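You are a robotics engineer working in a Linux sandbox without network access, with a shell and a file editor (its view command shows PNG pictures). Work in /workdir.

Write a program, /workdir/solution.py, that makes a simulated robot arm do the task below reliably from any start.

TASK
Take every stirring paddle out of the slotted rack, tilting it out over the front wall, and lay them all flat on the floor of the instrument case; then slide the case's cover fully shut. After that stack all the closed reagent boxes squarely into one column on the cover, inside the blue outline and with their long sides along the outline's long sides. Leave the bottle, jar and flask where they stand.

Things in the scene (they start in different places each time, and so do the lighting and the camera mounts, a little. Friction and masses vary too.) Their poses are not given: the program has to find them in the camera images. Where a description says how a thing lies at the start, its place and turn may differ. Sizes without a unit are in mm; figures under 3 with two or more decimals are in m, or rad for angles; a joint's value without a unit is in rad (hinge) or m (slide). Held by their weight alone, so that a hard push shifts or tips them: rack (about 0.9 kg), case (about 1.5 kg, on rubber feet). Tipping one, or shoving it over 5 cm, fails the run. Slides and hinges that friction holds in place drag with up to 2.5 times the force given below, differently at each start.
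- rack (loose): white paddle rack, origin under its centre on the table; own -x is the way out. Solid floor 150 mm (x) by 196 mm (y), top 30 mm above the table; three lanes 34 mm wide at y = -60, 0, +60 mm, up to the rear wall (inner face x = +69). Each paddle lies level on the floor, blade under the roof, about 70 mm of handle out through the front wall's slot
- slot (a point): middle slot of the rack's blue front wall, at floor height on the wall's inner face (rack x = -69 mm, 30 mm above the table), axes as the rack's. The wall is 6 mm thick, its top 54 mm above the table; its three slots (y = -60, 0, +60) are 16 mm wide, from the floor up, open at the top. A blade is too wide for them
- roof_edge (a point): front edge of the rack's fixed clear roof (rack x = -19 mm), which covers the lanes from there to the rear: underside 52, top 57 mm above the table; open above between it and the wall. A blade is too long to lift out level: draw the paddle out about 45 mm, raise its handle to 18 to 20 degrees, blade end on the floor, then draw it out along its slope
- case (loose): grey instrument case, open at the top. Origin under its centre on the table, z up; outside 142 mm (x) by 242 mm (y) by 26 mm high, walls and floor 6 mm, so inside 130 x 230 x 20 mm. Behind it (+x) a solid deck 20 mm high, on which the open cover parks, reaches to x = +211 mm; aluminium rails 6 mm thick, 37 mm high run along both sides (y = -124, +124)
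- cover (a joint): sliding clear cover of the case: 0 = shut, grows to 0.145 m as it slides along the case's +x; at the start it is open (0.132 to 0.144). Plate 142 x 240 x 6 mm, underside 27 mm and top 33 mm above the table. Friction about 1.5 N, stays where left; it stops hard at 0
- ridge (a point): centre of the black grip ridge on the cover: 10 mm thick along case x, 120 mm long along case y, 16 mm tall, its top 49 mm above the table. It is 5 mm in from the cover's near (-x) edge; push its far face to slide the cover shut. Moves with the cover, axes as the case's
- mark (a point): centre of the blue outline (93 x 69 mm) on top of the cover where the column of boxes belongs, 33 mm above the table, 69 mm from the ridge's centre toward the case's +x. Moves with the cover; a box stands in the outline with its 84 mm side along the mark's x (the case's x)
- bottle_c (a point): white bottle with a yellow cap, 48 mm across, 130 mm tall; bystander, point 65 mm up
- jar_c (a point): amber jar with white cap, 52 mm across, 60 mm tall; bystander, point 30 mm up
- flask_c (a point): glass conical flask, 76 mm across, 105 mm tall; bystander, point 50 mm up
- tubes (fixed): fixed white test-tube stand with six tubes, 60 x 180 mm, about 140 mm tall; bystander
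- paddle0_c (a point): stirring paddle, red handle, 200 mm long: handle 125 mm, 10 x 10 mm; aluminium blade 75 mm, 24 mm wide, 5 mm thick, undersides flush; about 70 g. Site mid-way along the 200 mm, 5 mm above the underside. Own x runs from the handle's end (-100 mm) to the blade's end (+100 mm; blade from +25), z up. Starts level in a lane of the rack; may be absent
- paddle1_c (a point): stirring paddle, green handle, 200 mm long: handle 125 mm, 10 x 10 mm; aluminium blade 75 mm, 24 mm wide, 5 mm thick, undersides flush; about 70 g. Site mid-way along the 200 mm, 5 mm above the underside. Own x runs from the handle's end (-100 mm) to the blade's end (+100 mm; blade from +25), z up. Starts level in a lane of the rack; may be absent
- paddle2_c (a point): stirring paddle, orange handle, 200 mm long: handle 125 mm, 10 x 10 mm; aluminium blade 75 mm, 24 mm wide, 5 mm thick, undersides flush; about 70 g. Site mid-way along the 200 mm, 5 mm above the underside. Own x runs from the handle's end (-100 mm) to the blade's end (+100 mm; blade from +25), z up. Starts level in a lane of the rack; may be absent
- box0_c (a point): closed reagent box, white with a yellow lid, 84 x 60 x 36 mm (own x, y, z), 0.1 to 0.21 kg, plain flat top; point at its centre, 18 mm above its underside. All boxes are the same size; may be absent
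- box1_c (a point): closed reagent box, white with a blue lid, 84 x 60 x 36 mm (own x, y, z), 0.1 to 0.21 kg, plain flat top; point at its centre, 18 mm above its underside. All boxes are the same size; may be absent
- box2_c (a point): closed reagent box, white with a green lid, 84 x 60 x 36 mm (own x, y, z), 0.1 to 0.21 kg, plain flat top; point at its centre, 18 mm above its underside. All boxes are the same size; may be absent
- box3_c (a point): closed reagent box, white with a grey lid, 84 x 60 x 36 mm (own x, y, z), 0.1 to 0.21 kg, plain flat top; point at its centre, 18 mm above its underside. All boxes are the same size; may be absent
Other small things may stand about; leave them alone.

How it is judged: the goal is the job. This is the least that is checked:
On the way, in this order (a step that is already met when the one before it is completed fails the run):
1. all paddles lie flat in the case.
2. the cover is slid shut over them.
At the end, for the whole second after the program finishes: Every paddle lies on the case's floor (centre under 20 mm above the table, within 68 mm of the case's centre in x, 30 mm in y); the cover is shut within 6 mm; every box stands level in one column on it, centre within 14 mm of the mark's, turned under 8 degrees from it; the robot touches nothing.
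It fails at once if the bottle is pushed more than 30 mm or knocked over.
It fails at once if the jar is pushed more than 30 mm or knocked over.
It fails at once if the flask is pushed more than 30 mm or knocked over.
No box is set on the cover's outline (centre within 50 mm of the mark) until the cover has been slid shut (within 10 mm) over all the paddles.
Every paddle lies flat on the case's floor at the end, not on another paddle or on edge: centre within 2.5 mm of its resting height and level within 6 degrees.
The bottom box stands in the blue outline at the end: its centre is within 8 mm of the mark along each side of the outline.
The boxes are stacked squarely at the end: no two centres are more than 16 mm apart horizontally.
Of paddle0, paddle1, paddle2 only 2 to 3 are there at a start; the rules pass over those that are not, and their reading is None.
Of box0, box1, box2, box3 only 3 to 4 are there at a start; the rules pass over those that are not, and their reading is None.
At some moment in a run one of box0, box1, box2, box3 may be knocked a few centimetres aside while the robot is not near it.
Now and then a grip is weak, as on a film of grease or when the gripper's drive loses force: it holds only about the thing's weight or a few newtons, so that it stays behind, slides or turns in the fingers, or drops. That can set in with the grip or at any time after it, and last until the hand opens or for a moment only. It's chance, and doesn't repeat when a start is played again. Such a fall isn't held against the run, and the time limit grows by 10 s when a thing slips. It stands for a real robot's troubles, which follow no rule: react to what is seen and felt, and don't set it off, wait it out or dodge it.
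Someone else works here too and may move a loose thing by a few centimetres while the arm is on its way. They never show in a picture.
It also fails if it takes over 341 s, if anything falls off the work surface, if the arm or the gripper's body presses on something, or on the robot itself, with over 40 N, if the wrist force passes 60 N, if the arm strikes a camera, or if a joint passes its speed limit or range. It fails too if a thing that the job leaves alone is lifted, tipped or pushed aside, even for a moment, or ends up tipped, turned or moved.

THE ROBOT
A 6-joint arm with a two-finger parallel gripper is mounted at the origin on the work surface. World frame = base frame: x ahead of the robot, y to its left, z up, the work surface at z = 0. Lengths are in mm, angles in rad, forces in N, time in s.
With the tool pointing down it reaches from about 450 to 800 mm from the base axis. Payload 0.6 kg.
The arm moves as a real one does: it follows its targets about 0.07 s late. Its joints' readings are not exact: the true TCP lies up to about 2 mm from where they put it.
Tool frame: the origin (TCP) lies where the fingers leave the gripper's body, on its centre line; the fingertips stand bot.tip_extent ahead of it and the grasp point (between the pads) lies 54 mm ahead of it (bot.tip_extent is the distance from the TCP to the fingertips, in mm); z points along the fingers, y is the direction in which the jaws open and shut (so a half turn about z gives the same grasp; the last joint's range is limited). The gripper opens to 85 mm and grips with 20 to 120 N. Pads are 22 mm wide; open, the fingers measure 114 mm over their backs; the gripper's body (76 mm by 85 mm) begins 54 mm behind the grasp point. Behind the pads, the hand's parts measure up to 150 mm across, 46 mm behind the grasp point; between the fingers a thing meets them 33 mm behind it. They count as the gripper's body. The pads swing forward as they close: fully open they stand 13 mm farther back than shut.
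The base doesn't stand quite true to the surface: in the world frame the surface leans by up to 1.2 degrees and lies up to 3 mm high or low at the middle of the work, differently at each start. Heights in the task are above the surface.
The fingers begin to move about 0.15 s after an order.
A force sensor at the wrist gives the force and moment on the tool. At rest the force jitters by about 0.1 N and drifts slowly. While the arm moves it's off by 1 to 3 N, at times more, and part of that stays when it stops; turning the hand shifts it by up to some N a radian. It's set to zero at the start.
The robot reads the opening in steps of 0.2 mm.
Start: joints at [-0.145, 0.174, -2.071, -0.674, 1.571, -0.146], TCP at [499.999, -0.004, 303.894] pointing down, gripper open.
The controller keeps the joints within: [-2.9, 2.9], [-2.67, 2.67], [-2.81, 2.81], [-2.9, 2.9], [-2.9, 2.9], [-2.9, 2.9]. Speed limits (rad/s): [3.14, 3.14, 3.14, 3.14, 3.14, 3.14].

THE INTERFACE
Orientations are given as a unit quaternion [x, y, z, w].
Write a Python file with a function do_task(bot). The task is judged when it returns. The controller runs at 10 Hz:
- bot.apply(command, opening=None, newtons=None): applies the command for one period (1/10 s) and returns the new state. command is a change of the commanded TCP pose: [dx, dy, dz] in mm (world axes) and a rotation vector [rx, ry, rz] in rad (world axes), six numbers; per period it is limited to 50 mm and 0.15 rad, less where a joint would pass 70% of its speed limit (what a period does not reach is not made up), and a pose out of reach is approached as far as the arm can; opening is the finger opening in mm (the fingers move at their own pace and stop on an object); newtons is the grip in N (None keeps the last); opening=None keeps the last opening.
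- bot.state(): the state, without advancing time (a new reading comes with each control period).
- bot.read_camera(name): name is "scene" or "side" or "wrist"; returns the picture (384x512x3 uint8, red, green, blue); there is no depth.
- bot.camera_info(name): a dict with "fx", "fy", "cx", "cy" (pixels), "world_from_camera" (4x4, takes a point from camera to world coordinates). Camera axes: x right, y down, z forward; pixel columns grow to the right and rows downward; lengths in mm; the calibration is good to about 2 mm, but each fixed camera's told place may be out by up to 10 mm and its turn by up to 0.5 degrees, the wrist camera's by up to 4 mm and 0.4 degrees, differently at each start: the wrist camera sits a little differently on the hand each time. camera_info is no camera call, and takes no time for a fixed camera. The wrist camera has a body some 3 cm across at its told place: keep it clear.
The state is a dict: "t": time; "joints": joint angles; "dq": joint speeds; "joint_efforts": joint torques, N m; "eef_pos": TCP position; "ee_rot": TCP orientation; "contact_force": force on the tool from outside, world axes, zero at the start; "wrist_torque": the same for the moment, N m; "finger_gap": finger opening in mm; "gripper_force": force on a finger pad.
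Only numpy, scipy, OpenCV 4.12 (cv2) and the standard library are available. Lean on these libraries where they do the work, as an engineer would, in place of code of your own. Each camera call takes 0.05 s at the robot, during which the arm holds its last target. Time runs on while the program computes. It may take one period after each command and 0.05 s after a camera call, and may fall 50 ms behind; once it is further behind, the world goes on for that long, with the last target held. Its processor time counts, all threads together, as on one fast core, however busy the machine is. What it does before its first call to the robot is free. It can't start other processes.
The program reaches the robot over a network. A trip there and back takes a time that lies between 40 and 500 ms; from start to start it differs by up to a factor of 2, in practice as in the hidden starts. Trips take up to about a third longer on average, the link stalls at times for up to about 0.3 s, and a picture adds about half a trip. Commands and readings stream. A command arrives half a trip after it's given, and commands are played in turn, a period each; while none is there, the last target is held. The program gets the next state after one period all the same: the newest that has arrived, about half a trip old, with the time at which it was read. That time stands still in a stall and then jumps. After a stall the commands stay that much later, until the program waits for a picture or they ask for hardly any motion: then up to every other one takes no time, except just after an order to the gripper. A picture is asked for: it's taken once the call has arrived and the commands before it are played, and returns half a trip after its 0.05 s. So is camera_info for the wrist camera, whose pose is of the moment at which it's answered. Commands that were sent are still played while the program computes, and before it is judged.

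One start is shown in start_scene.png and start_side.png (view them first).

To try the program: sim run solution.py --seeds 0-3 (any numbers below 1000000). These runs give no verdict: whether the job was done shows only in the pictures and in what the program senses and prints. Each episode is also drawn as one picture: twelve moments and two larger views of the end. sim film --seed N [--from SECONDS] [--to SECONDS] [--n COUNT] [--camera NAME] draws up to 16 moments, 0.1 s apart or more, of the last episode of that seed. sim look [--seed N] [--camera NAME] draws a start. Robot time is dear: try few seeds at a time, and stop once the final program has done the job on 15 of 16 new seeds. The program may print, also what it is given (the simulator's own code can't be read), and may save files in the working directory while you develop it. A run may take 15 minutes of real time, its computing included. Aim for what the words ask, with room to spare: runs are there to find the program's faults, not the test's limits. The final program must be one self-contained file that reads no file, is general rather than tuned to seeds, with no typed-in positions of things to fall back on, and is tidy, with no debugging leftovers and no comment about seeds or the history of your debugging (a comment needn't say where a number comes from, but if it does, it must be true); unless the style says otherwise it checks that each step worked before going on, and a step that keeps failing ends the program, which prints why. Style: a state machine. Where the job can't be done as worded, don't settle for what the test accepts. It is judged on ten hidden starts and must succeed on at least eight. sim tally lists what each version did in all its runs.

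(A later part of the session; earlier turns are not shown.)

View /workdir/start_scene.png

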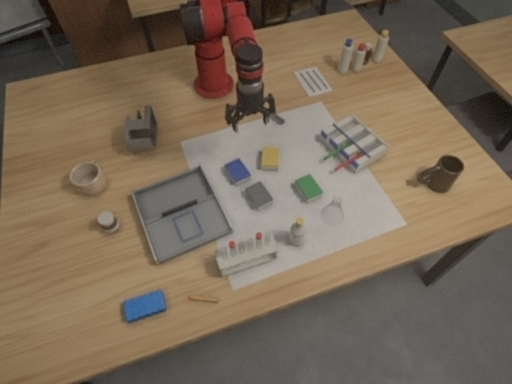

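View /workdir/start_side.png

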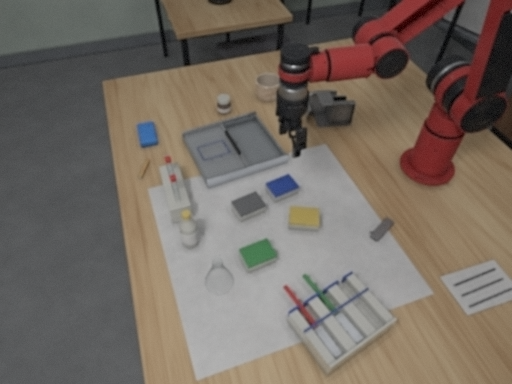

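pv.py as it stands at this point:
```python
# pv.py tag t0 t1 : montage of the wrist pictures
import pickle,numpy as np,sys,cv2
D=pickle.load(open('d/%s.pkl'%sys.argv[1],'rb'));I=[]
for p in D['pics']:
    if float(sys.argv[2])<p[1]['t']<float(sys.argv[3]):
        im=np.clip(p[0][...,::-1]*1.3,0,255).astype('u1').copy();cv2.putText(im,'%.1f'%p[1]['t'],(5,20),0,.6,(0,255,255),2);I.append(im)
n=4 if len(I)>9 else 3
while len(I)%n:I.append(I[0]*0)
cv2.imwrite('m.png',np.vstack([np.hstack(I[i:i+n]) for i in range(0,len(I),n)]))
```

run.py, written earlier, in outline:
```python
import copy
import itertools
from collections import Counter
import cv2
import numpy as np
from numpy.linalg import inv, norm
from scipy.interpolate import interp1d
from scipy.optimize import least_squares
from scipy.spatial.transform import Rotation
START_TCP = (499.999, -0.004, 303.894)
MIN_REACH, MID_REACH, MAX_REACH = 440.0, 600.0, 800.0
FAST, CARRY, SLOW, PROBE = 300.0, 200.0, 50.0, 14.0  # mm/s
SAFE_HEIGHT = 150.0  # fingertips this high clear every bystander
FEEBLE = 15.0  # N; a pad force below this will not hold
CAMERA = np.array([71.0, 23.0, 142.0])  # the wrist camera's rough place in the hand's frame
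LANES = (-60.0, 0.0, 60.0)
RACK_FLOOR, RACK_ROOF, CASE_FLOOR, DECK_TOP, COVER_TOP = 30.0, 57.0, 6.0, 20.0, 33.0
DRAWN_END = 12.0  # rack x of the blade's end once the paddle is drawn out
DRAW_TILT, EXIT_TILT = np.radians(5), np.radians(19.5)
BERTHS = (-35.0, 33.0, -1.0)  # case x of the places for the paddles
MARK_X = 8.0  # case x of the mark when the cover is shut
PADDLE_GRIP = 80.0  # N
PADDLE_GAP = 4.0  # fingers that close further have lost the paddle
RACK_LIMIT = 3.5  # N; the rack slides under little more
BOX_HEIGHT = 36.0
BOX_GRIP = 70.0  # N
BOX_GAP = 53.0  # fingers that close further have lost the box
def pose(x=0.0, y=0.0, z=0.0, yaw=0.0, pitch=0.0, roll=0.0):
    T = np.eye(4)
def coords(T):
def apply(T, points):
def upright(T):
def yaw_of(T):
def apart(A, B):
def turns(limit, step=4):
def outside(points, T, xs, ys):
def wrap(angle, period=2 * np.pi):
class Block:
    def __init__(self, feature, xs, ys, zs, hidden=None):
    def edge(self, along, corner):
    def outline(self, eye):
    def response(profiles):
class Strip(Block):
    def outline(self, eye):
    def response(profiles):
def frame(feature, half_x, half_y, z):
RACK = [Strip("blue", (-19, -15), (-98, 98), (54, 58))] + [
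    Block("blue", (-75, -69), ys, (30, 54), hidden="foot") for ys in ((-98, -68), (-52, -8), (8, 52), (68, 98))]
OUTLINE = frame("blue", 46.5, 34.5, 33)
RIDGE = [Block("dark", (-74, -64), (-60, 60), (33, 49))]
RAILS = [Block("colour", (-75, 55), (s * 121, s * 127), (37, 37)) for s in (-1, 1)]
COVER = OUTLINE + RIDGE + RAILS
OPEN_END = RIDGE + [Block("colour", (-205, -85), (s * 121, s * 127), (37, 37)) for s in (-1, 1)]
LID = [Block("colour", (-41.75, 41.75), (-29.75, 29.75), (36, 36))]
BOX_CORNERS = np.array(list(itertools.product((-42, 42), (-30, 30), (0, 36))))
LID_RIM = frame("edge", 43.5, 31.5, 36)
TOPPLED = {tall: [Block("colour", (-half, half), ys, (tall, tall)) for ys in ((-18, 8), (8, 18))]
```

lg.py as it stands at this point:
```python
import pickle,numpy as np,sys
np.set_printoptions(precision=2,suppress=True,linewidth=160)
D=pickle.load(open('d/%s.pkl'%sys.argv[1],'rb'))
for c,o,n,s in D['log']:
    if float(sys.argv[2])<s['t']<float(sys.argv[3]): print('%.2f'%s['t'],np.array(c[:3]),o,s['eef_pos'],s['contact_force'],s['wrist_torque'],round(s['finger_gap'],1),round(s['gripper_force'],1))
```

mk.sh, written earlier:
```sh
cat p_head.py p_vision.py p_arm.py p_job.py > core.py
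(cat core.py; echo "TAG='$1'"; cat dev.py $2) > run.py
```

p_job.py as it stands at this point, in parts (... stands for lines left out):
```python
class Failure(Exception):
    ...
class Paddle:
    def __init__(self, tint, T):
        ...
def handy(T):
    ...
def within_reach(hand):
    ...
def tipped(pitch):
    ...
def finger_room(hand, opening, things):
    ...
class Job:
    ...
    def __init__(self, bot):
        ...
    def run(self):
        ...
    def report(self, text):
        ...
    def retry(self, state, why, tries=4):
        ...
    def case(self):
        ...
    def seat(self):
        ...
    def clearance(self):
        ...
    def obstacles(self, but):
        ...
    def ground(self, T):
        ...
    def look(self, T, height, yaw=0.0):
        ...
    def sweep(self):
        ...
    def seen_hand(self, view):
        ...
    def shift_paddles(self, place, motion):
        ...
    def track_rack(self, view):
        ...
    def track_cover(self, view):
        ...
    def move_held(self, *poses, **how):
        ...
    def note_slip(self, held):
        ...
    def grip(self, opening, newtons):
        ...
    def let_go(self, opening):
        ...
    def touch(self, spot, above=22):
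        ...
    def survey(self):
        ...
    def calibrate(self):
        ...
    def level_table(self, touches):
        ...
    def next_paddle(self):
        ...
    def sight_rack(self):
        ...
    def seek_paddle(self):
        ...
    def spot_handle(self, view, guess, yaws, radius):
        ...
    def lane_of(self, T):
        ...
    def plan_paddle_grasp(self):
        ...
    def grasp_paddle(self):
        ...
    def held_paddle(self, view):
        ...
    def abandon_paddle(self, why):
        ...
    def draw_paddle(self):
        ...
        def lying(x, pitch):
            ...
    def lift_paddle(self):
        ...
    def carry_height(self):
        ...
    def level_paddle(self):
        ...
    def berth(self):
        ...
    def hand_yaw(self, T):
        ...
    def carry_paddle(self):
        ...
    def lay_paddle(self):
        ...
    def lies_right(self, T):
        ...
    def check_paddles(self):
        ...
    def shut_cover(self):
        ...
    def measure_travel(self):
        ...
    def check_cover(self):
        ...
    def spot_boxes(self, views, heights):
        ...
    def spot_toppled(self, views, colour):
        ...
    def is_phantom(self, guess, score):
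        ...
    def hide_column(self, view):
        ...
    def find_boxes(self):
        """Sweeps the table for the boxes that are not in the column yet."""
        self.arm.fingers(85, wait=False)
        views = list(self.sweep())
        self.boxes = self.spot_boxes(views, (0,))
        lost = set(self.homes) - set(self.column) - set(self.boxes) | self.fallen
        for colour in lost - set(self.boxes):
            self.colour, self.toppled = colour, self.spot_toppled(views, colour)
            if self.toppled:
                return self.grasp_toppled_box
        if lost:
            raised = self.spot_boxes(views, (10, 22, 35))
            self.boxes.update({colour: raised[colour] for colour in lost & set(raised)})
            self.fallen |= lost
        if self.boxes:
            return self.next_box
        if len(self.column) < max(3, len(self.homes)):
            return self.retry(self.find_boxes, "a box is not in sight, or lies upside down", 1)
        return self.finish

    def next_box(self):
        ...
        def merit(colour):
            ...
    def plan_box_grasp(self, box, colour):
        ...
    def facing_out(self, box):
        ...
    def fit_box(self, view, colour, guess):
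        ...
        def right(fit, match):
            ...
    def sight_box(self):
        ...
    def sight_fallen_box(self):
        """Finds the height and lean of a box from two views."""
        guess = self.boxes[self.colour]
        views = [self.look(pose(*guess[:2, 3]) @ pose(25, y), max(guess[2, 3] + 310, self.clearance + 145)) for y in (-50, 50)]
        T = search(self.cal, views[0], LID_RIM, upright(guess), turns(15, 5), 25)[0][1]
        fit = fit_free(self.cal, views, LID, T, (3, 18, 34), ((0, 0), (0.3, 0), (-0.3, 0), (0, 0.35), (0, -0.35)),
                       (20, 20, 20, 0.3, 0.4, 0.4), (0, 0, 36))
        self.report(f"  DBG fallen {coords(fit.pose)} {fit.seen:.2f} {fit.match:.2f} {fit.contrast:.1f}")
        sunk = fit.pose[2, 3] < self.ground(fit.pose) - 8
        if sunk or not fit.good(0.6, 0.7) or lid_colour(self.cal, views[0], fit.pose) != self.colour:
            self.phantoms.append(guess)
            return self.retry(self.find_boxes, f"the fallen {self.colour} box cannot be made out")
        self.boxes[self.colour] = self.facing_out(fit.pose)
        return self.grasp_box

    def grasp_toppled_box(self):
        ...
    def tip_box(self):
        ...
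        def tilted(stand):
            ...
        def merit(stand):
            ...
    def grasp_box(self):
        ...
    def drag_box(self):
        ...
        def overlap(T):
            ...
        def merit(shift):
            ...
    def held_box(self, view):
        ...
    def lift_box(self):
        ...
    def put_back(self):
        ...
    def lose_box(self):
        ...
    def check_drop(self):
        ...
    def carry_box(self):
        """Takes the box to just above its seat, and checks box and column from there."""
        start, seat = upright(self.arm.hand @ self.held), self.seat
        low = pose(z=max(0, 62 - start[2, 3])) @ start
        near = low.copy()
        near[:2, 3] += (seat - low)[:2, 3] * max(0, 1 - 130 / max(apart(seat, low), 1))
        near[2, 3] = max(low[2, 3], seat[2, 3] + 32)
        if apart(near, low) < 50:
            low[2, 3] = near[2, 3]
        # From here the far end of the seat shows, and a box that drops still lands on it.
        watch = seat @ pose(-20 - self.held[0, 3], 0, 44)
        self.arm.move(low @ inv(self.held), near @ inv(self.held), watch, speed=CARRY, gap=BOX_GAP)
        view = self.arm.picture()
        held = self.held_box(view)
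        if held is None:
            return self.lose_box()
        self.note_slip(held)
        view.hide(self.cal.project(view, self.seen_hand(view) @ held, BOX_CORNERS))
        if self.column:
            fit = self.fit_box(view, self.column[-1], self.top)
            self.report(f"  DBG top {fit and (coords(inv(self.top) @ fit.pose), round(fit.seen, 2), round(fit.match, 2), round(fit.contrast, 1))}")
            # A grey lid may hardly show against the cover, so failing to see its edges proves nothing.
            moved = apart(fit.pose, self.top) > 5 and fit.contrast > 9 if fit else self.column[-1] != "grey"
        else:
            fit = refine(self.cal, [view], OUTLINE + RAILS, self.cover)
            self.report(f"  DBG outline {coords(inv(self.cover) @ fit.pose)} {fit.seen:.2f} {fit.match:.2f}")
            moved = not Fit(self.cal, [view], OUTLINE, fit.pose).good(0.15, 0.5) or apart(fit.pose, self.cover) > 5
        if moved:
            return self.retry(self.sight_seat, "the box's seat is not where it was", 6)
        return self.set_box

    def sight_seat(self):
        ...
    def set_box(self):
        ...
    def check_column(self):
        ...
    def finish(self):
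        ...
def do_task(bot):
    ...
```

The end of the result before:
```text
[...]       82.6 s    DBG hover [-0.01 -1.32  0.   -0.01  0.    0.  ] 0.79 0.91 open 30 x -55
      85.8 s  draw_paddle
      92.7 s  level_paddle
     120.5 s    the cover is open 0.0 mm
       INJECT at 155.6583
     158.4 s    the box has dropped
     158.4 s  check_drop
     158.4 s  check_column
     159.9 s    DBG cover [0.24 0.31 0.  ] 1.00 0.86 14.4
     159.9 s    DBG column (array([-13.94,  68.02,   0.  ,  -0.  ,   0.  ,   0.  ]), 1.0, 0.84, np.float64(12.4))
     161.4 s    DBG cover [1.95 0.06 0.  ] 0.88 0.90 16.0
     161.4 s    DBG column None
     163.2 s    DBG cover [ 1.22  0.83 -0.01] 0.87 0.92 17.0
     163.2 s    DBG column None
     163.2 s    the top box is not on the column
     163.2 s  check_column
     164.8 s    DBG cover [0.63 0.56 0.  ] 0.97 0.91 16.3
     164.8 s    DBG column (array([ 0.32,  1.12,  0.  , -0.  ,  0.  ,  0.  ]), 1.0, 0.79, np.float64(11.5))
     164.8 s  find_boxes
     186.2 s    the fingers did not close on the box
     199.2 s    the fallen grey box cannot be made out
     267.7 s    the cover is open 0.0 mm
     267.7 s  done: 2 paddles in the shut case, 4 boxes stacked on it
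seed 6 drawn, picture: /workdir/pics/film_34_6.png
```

```bash
cd /workdir; awk '$1>164 && $1<232' g1.txt | grep -v "DBG spot [by]"| cut -c1-160; python3 pv.py g_27100 165 225; sim film --seed 6 --from 212 --to 228 --n 12 --camera side
```

View /workdir/m.png

```text
     164.8 s    DBG cover [0.63 0.56 0.  ] 0.97 0.91 16.3
     164.8 s    DBG column (array([ 0.32,  1.12,  0.  , -0.  ,  0.  ,  0.  ]), 1.0, 0.79, np.float64(11.5))
     164.8 s  find_boxes
     170.4 s    DBG spot grey 0.51 [485.16 -28.24   0.    -0.01   0.     0.  ] 1.00 0.97 14.7
     170.4 s    DBG spot grey 0.54 [484.5  -29.11   0.    -0.02   0.     0.  ] 1.00 0.99 15.2
     170.4 s    DBG spot grey 0.47 [485.28 -29.47   0.    -0.02   0.     0.  ] 0.96 0.92 12.8
     170.4 s    DBG spot grey 0.49 [486.09 -34.11   7.25  -0.     0.03  -0.07] 1.00 0.97 14.5
     170.4 s    DBG spot grey 0.44 [489.38 -39.17  16.18  -0.02  -0.02  -0.09] 1.00 0.97 14.4
     170.4 s    DBG spot grey 0.51 [484.45 -23.29   1.64  -0.02   0.01   0.17] 1.00 0.91 14.5
     170.4 s    DBG spot grey 0.41 [ 540.1  -150.22   24.15   -1.65    0.05   -0.11] 1.00 0.96 17.5
     170.4 s    DBG spot grey 0.45 [488.87 -20.05  13.69  -0.02  -0.02   0.24] 1.00 0.93 14.4
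     170.4 s    DBG spot grey 0.44 [ 542.88 -146.03   33.11   -1.64    0.09   -0.09] 1.00 0.97 17.6
     170.4 s    DBG spot grey 0.44 [ 544.95 -143.25   39.36   -1.65    0.12   -0.07] 1.00 0.97 17.7
     170.4 s    DBG spot grey 0.40 [493.27 -16.77  26.44  -0.02  -0.04   0.32] 1.00 0.87 13.4
     170.4 s    DBG spot grey 0.44 [486.18 -25.16   3.58  -0.01  -0.     0.06] 0.96 0.95 12.8
     170.4 s    DBG spot grey 0.41 [ 535.01 -137.74   30.16    1.48    0.05    0.05] 0.63 0.98 14.9
     170.4 s    DBG spot grey 0.41 [490.19 -17.94  14.02   0.02  -0.06   0.08] 0.97 0.95 12.4
     170.4 s    DBG spot grey 0.40 [ 536.8  -128.31   40.22    1.49    0.03    0.04] 0.63 0.98 14.9
     170.4 s  next_box
     170.4 s  sight_fallen_box
     177.3 s    DBG fallen [ 543.16 -168.45   29.23   -1.6    -0.19    0.13] 1.00 0.79 13.5
     177.3 s  grasp_box
     177.3 s    DBG box grey room 9.0 open 78 [ 8.  0. 10.  0.  0.  0.] at [ 543.16 -168.45   29.23   -1.6    -0.19    0.13]
     180.4 s    DBG hover [ 1.87 -0.5  -1.69 -0.03  0.   -0.  ] 0.93 0.57
     186.2 s    the fingers did not close on the box
     186.2 s  find_boxes
     192.4 s    DBG spot grey 0.52 [485.2  -28.39   0.    -0.01   0.     0.  ] 1.00 0.97 14.8
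     192.4 s    DBG spot grey 0.55 [484.53 -29.12   0.    -0.01   0.     0.  ] 1.00 0.99 15.3
     192.4 s    DBG spot grey 0.47 [485.26 -29.43   0.    -0.02   0.     0.  ] 0.96 0.95 13.0
     192.4 s    DBG spot grey 0.50 [486.55 -34.9    8.24  -0.01   0.02  -0.07] 1.00 0.97 14.8
     192.4 s    DBG spot grey 0.44 [489.53 -39.61  16.62  -0.02  -0.02  -0.09] 1.00 0.97 14.5
     192.4 s    DBG spot grey 0.51 [484.87 -23.69   0.99  -0.02  -0.01   0.16] 1.00 0.96 15.0
     192.4 s    DBG spot grey 0.45 [488.86 -19.36  14.34  -0.02  -0.02   0.26] 1.00 0.97 14.8
     192.4 s    DBG spot grey 0.44 [ 542.84 -145.65   33.8    -1.65    0.09   -0.09] 1.00 0.99 17.5
     192.4 s    DBG spot grey 0.44 [ 545.07 -142.85   40.26   -1.65    0.12   -0.07] 1.00 0.99 17.6
     192.4 s    DBG spot grey 0.39 [493.64 -16.72  26.25  -0.01  -0.05   0.32] 1.00 0.88 13.5
     192.4 s    DBG spot grey 0.44 [485.91 -26.05   2.44  -0.01  -0.     0.05] 0.96 0.98 13.1
     192.4 s    DBG spot grey 0.42 [ 535.24 -137.84   30.2     1.49    0.05    0.05] 0.63 0.95 14.8
     192.4 s    DBG spot grey 0.42 [490.49 -18.51  13.98   0.01  -0.07   0.07] 0.96 0.94 12.1
     192.4 s    DBG spot grey 0.41 [ 537.28 -128.56   40.15    1.5     0.03    0.03] 0.63 0.93 14.8
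     192.4 s  next_box
     192.4 s  sight_fallen_box
     199.2 s    DBG fallen [ 534.62 -163.07   15.42   -1.61   -0.08   -0.09] 1.00 0.87 14.3
     199.2 s    the fallen grey box cannot be made out
     199.2 s  find_boxes
     205.2 s    DBG spot grey 0.53 [485.26 -28.32   0.    -0.01   0.     0.  ] 1.00 0.99 15.0
     205.2 s    DBG spot grey 0.55 [484.47 -29.13   0.    -0.01   0.     0.  ] 1.00 0.99 15.4
     205.2 s    DBG spot grey 0.45 [485.24 -29.66   0.    -0.01   0.     0.  ] 0.94 0.95 13.1
     205.2 s    DBG spot grey 0.50 [486.18 -34.2    7.21  -0.     0.02  -0.07] 1.00 0.97 14.8
     205.2 s    DBG spot grey 0.44 [489.34 -38.65  15.16  -0.02  -0.02  -0.09] 1.00 0.97 14.7
     205.2 s    DBG spot grey 0.51 [485.05 -22.82   2.37  -0.02  -0.     0.18] 1.00 0.94 14.9
     205.2 s    DBG spot grey 0.45 [489.15 -19.11  14.76  -0.02  -0.02   0.27] 1.00 0.97 14.7
     205.2 s    DBG spot grey 0.40 [494.11 -16.79  26.    -0.02  -0.06   0.32] 1.00 0.88 13.5
     205.2 s    DBG spot grey 0.44 [485.39 -25.75   2.57  -0.02   0.01   0.06] 0.96 0.98 13.2
     205.2 s    DBG spot grey 0.40 [484.14 -18.73  12.74  -0.05   0.07   0.08] 0.96 0.86 12.1
     205.2 s    DBG spot grey 0.39 [ 550.28 -119.17   39.95   -0.07    0.02   -0.06] 0.65 1.00 14.9
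     205.2 s  next_box
     205.2 s  sight_fallen_box
     211.4 s    DBG fallen [485.   -30.53  -2.84  -0.01   0.    -0.04] 1.00 0.98 15.2
     211.4 s  grasp_box
     211.4 s    DBG box grey room 9.0 open 78 [ 0.  0. 10.  0.  0.  0.] at [485.   -30.53  -2.84  -0.01   0.    -0.04]
     213.4 s    DBG hover [-0.86 -0.99  0.25  0.    0.   -0.  ] 1.00 0.99
     217.8 s  lift_box
     219.1 s    DBG held box [-1.88 -0.95 -1.11 -0.    0.02  0.  ] f=79
     219.1 s  carry_box
     221.4 s    DBG held [-0.22 -0.52 -0.66 -0.   -0.02 -0.  ] f=79 gap=58.7
     221.4 s    DBG top (array([ 0.51, -0.99,  0.  ,  0.01,  0.  ,  0.  ]), 0.38, 0.96, np.float64(17.5))
     221.4 s  set_box
     225.0 s    DBG set -0.8
     226.0 s  check_column
     227.7 s    DBG cover [0.17 0.37 0.  ] 1.00 0.88 14.8
     227.7 s    DBG column (array([0.19, 1.  , 0.  , 0.  , 0.  , 0.  ]), 1.0, 1.0, np.float64(18.4))
     227.7 s  next_box
     227.7 s  sight_box
     229.7 s  grasp_box
     229.7 s    DBG box blue room 9.0 open 78 [ 0.    0.   10.    0.   -0.15  0.  ] at [628.75   8.04   0.    -0.18   0.     0.  ]
     231.2 s    DBG hover [ 0.01 -0.31 -0.13  0.    0.    0.  ] 0.97 1.00
picture: /workdir/pics/part_2_6.png
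```

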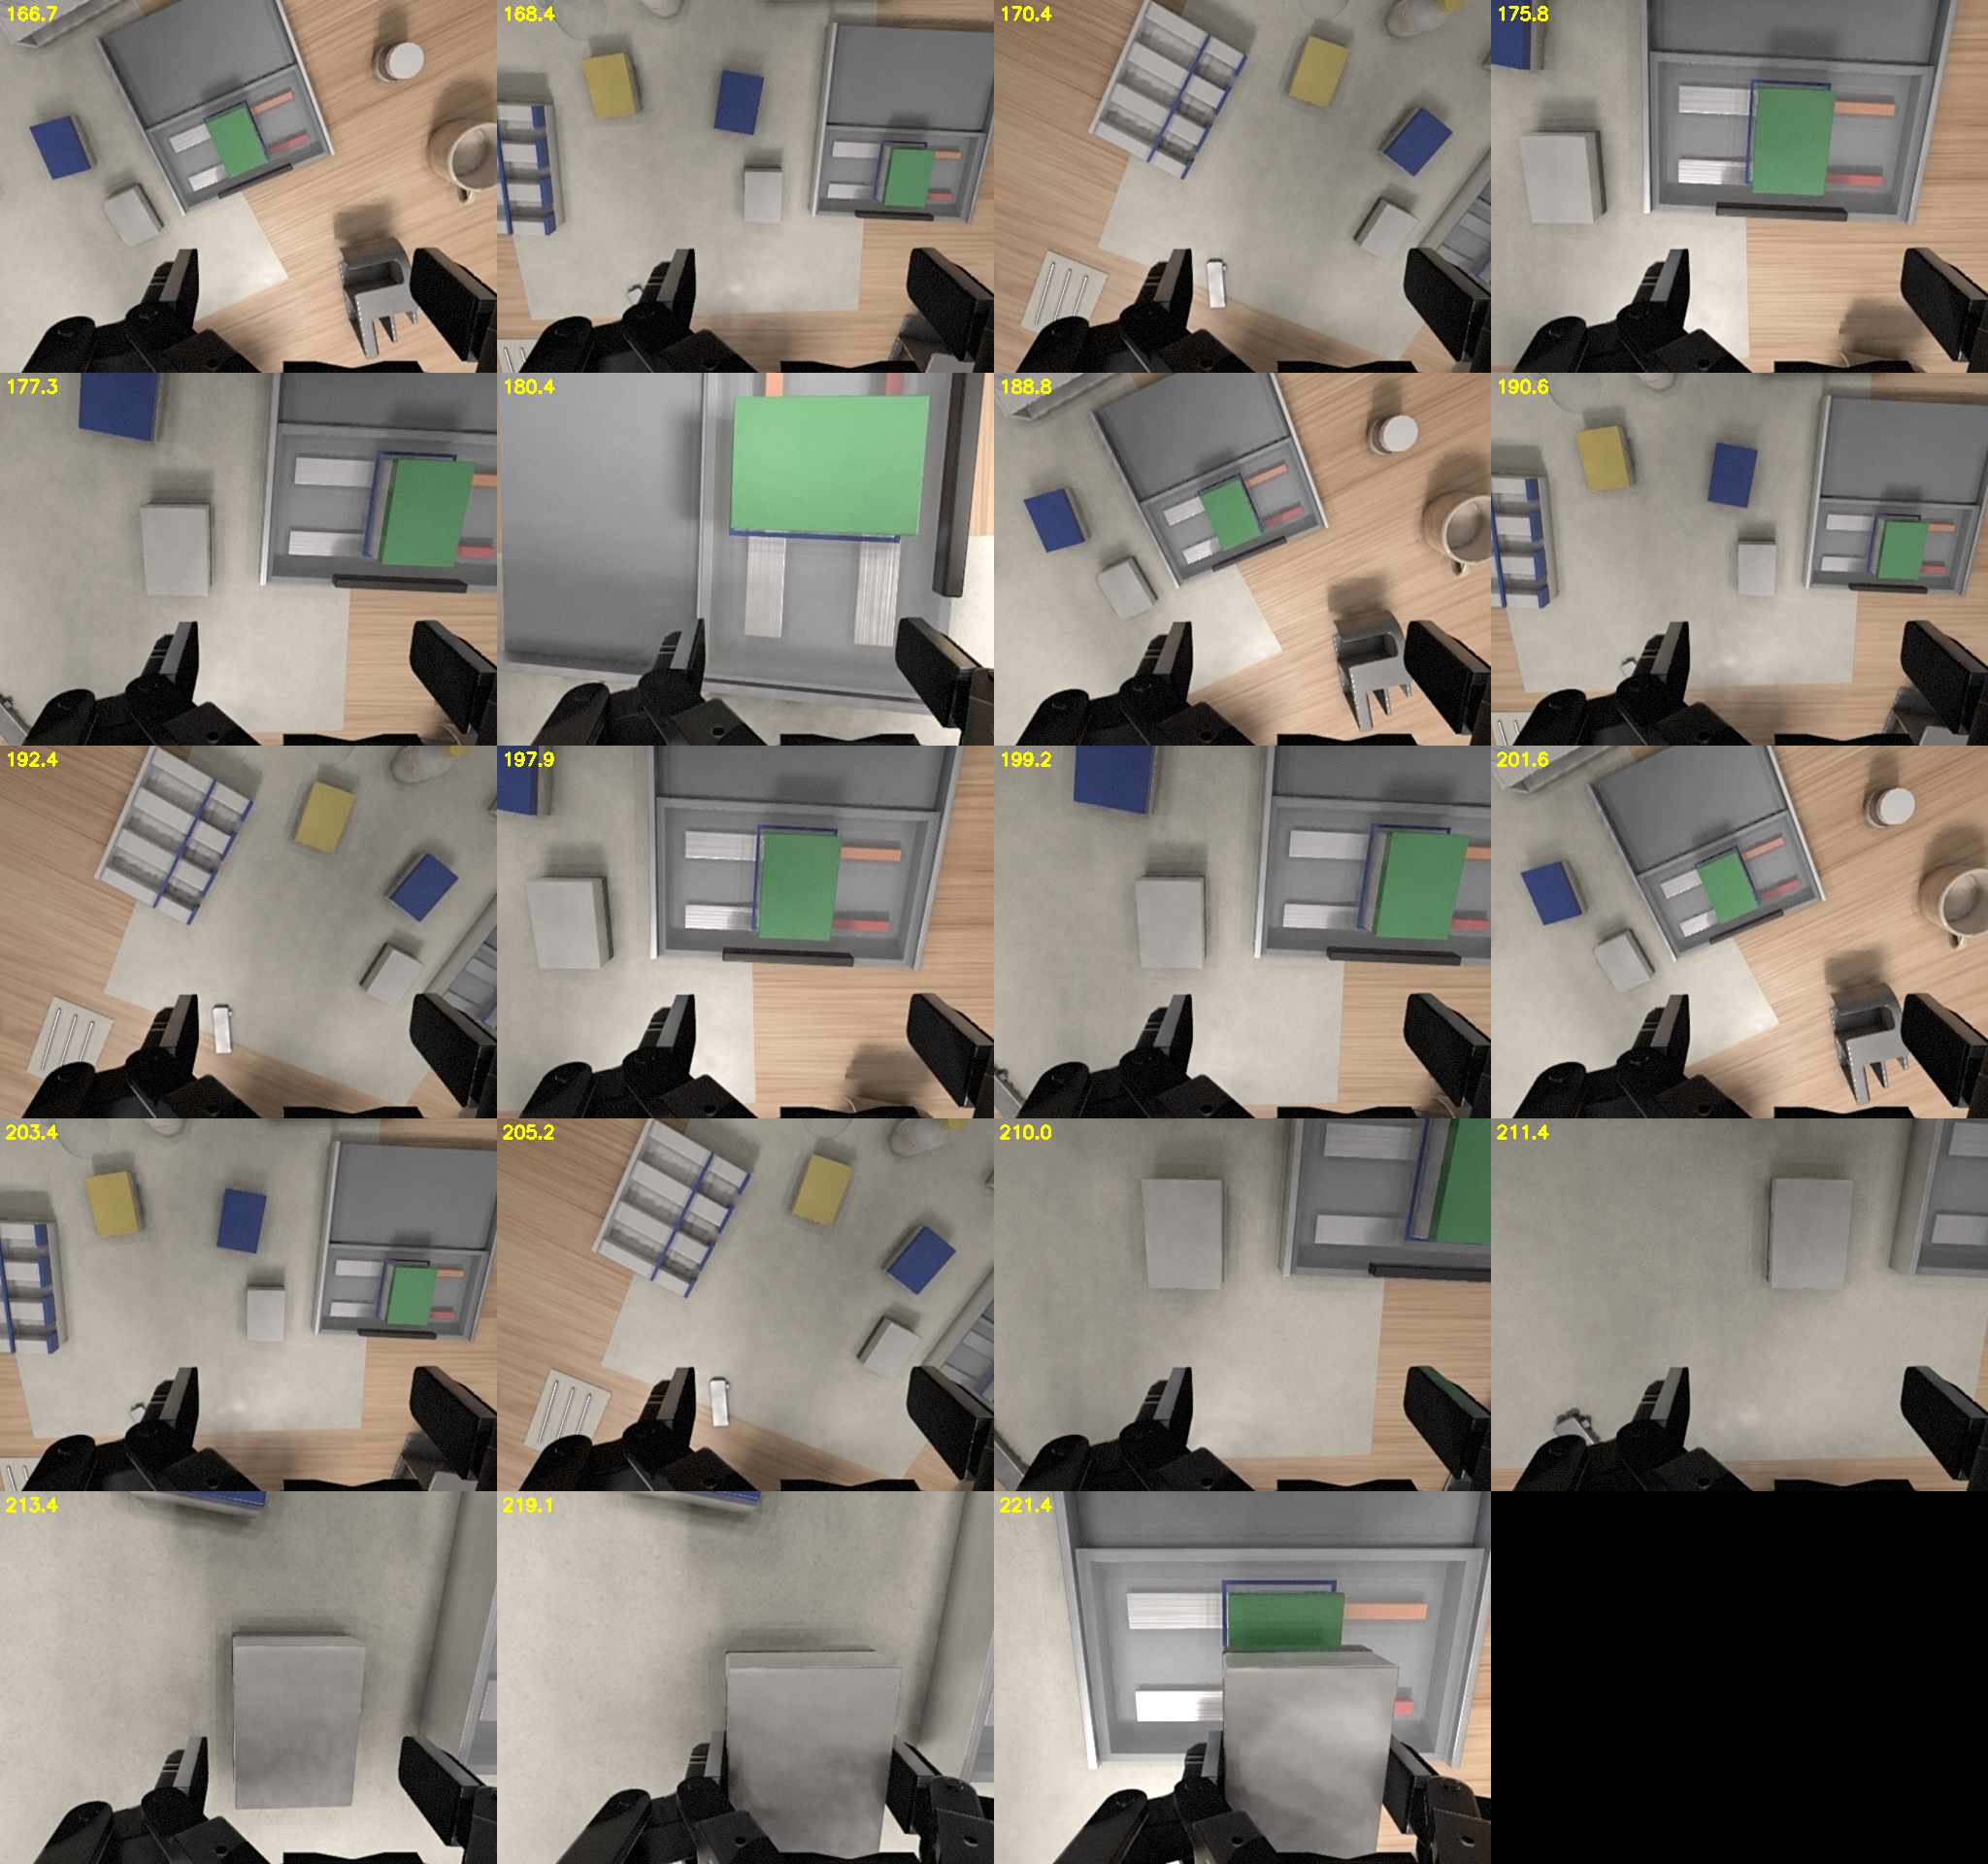

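```bash
cd /workdir; python3 - <<'E'
j=open('p_job.py').read()
def rep(a,b,n=1):
    global j
    assert j.count(a)==n,(a,j.count(a))
    j=j.replace(a,b)
a=j.index("        lost = set(self.homes)");b=j.index("        if self.boxes:\n            return self.next_box")
j=j[:a]+'''        for colour in set(self.homes) - set(self.column) - set(self.boxes):
            self.fallen.add(colour)
            self.colour, self.toppled = colour, self.spot_toppled(views, colour)
            if self.toppled:
                return self.grasp_toppled_box
            raised = self.spot_boxes(views, (10, 22, 35))
            if colour in raised:
                self.boxes[colour] = raised[colour]
'''+j[b:]
rep('''        if sunk or not fit.good(0.6, 0.7) or lid_colour(self.cal, views[0], fit.pose) != self.colour:
''','''        plain = all(is_plain(self.cal, view, fit.pose) for view in views)
        if sunk or not (plain and fit.good(0.6, 0.7)) or lid_colour(self.cal, views[0], fit.pose) != self.colour:
''')
rep('''        self.arm.move(low @ inv(self.held), near @ inv(self.held), watch, speed=CARRY, gap=BOX_GAP)''','''        self.arm.move(low @ inv(self.held), near @ inv(self.held), watch, speed=0.7 * CARRY, gap=BOX_GAP)''')
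open('p_job.py','w').write(j)
E
cat > fb.py <<'E'
# skip to the boxes; stand the first on its end, then the same on its side, and have it put right
Job.sight_rack=lambda s: s.find_boxes
_n=[0]
def carry_box(s):
    _n[0]+=1
    if _n[0]>2: s.put_back(); return None
    home=upright(s.boxes[s.colour])
    s.arm.move(pose(z=95)@home@inv(s.held))
    if _n[0]==1: T=home@pose(0,0,62,roll=-1.15)@pose(z=-18)
    else: T=home@pose(0,0,58,pitch=1.3)@pose(z=-18)
    s.arm.move(pose(z=30)@T@inv(s.held),T@inv(s.held),speed=80,turn=.6)
    s.arm.fingers(80); s.arm.move(s.arm.hand@pose(z=50),speed=100); s.arm.move(pose(z=60)@upright(s.arm.hand))
    del s.boxes[s.colour]; s.fallen.add(s.colour)
    return s.find_boxes
Job.carry_box=carry_box
E
sh mk.sh g "fb.py"; python3 -c "import run" && sim run run.py --seeds 11 > g1.txt; grep -v "DBG spot" g1.txt | cut -c1-160
```

```text
seed 11: stopped at 99.02 s: the arm or the gripper's body pressed on something with over 40 N (arm upper on usb_hub_near4_c0) (99.02 s, 6.34 s of it while the 
  peaks (forces smoothed over 0.04 s; joint_speed as a share of its limit): {'wrist_N': 31.33, 'joint_speed': 0.7}; upsets: ['box2 knocked at 25.7 s']
  printed:
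    tag g_95230
       0.0 s  survey
       6.3 s    DBG scores 0.76 0.86
       6.3 s  calibrate
      33.3 s    DBG cal (0, 0) [1.13 0.19 0.11 0.25 0.1  0.28] [ 3.23  0.28 -0.  ]
      33.3 s    DBG felt minus seen: 3.8 2.4; cover open 143.0 mm
      33.3 s  <lambda>
      33.3 s  find_boxes
      40.0 s  next_box
      40.0 s  sight_box
      43.1 s  grasp_box
      43.1 s    DBG box blue room 9.0 open 78 [ 0.  0. 10.  0.  0.  0.] at [484.32  95.16   0.     0.32   0.     0.  ]
      45.0 s    DBG hover [-0.69 -0.36 -0.65  0.    0.    0.  ] 1.00 0.97
      49.0 s  lift_box
      50.3 s    DBG held box [-0.15 -0.59 -0.89  0.    0.   -0.  ] f=81
      50.3 s  carry_box
      58.1 s  find_boxes
      64.1 s  next_box
      64.1 s  sight_fallen_box
      68.6 s    DBG fallen [491.03  79.23  -0.02   0.28  -0.01  -0.01] 1.00 0.99 17.5
      68.6 s  grasp_box
      68.6 s    DBG box blue room 9.0 open 78 [ 0.  0. 10.  0.  0.  0.] at [491.03  79.23  -0.02   0.28  -0.01  -0.01]
      70.7 s    DBG hover [-0.68 -0.26 -0.54  0.    0.    0.  ] 1.00 0.97
      74.7 s  lift_box
      75.9 s    DBG held box [-0.11 -0.56 -0.94  0.    0.   -0.  ] f=81
      75.9 s  carry_box
      85.4 s  find_boxes
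      91.5 s  grasp_toppled_box
seed 11 drawn, picture: /workdir/pics/film_35_11.png
1 run
```

View /workdir/pics/film_35_11.png

```bash
cd /workdir; python3 pv.py g_95230 84 100; python3 lg.py g_95230 94 100 | awk 'NR%4==0' | cut -c1-100
```

View /workdir/m.png

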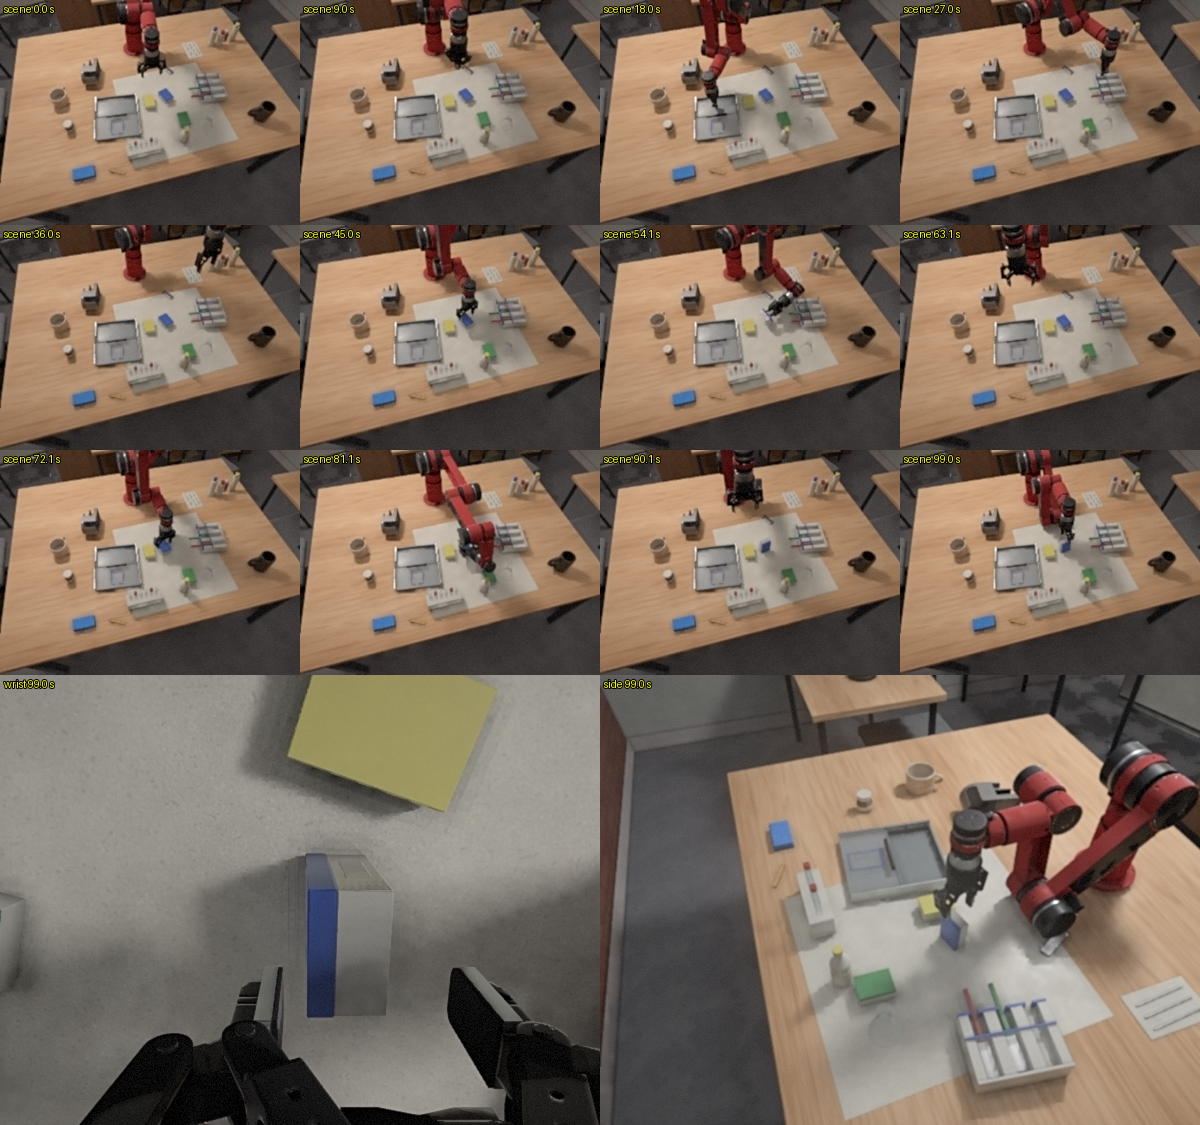

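```text
95.05 [ -4.16  18.25 -11.63] None [ 509.97 -258.97  484.63] [-0.15 -1.19  0.65] [-0.06  0.03 -0.  ] 
95.44 [ -5.39  23.65 -15.07] None [ 492.52 -179.93  434.97] [ 0.43 -0.02  0.96] [0.01 0.01 0.01] 85.
95.87 [ -5.39  23.65 -15.07] None [470.05 -81.21 372.51] [ 0.06 -0.13  0.37] [0.03 0.01 0.01] 85.0 0
96.26 [ -4.16  18.25 -11.63] None [449.12  10.95 313.88] [-0.17  0.06  0.42] [0.02 0.01 0.  ] 85.0 0
96.65 [0. 0. 0.] None [437.55  61.21 280.83] [-0.55  0.58 -0.23] [ 0.05  0.02 -0.  ] 85.0 0.0
97.26 [ 0.24  0.09 -0.26] None [437.58  61.84 279.94] [-0.13 -0.32  0.36] [ 0.01  0.02 -0.  ] 85.0 0
97.66 [ 4.15  1.66 -4.58] None [442.42  63.77 274.94] [-0.6  -0.75  0.56] [0.   0.03 0.  ] 60.0 0.0
98.04 [ 4.39  1.76 -4.84] None [458.34  70.21 256.85] [-0.25  0.32 -0.19] [ 0.01  0.02 -0.  ] 60.0 0
98.45 [ 4.32  1.73 -5.19] None [476.36  77.4  236.81] [-0.73 -0.39  0.27] [0.01 0.02 0.  ] 60.0 0.0
98.85 [  0.96   0.2  -17.5 ] None [492.23  83.32 204.88] [ 0.15 -0.79  1.04] [-0.   -0.   -0.01] 60.
```

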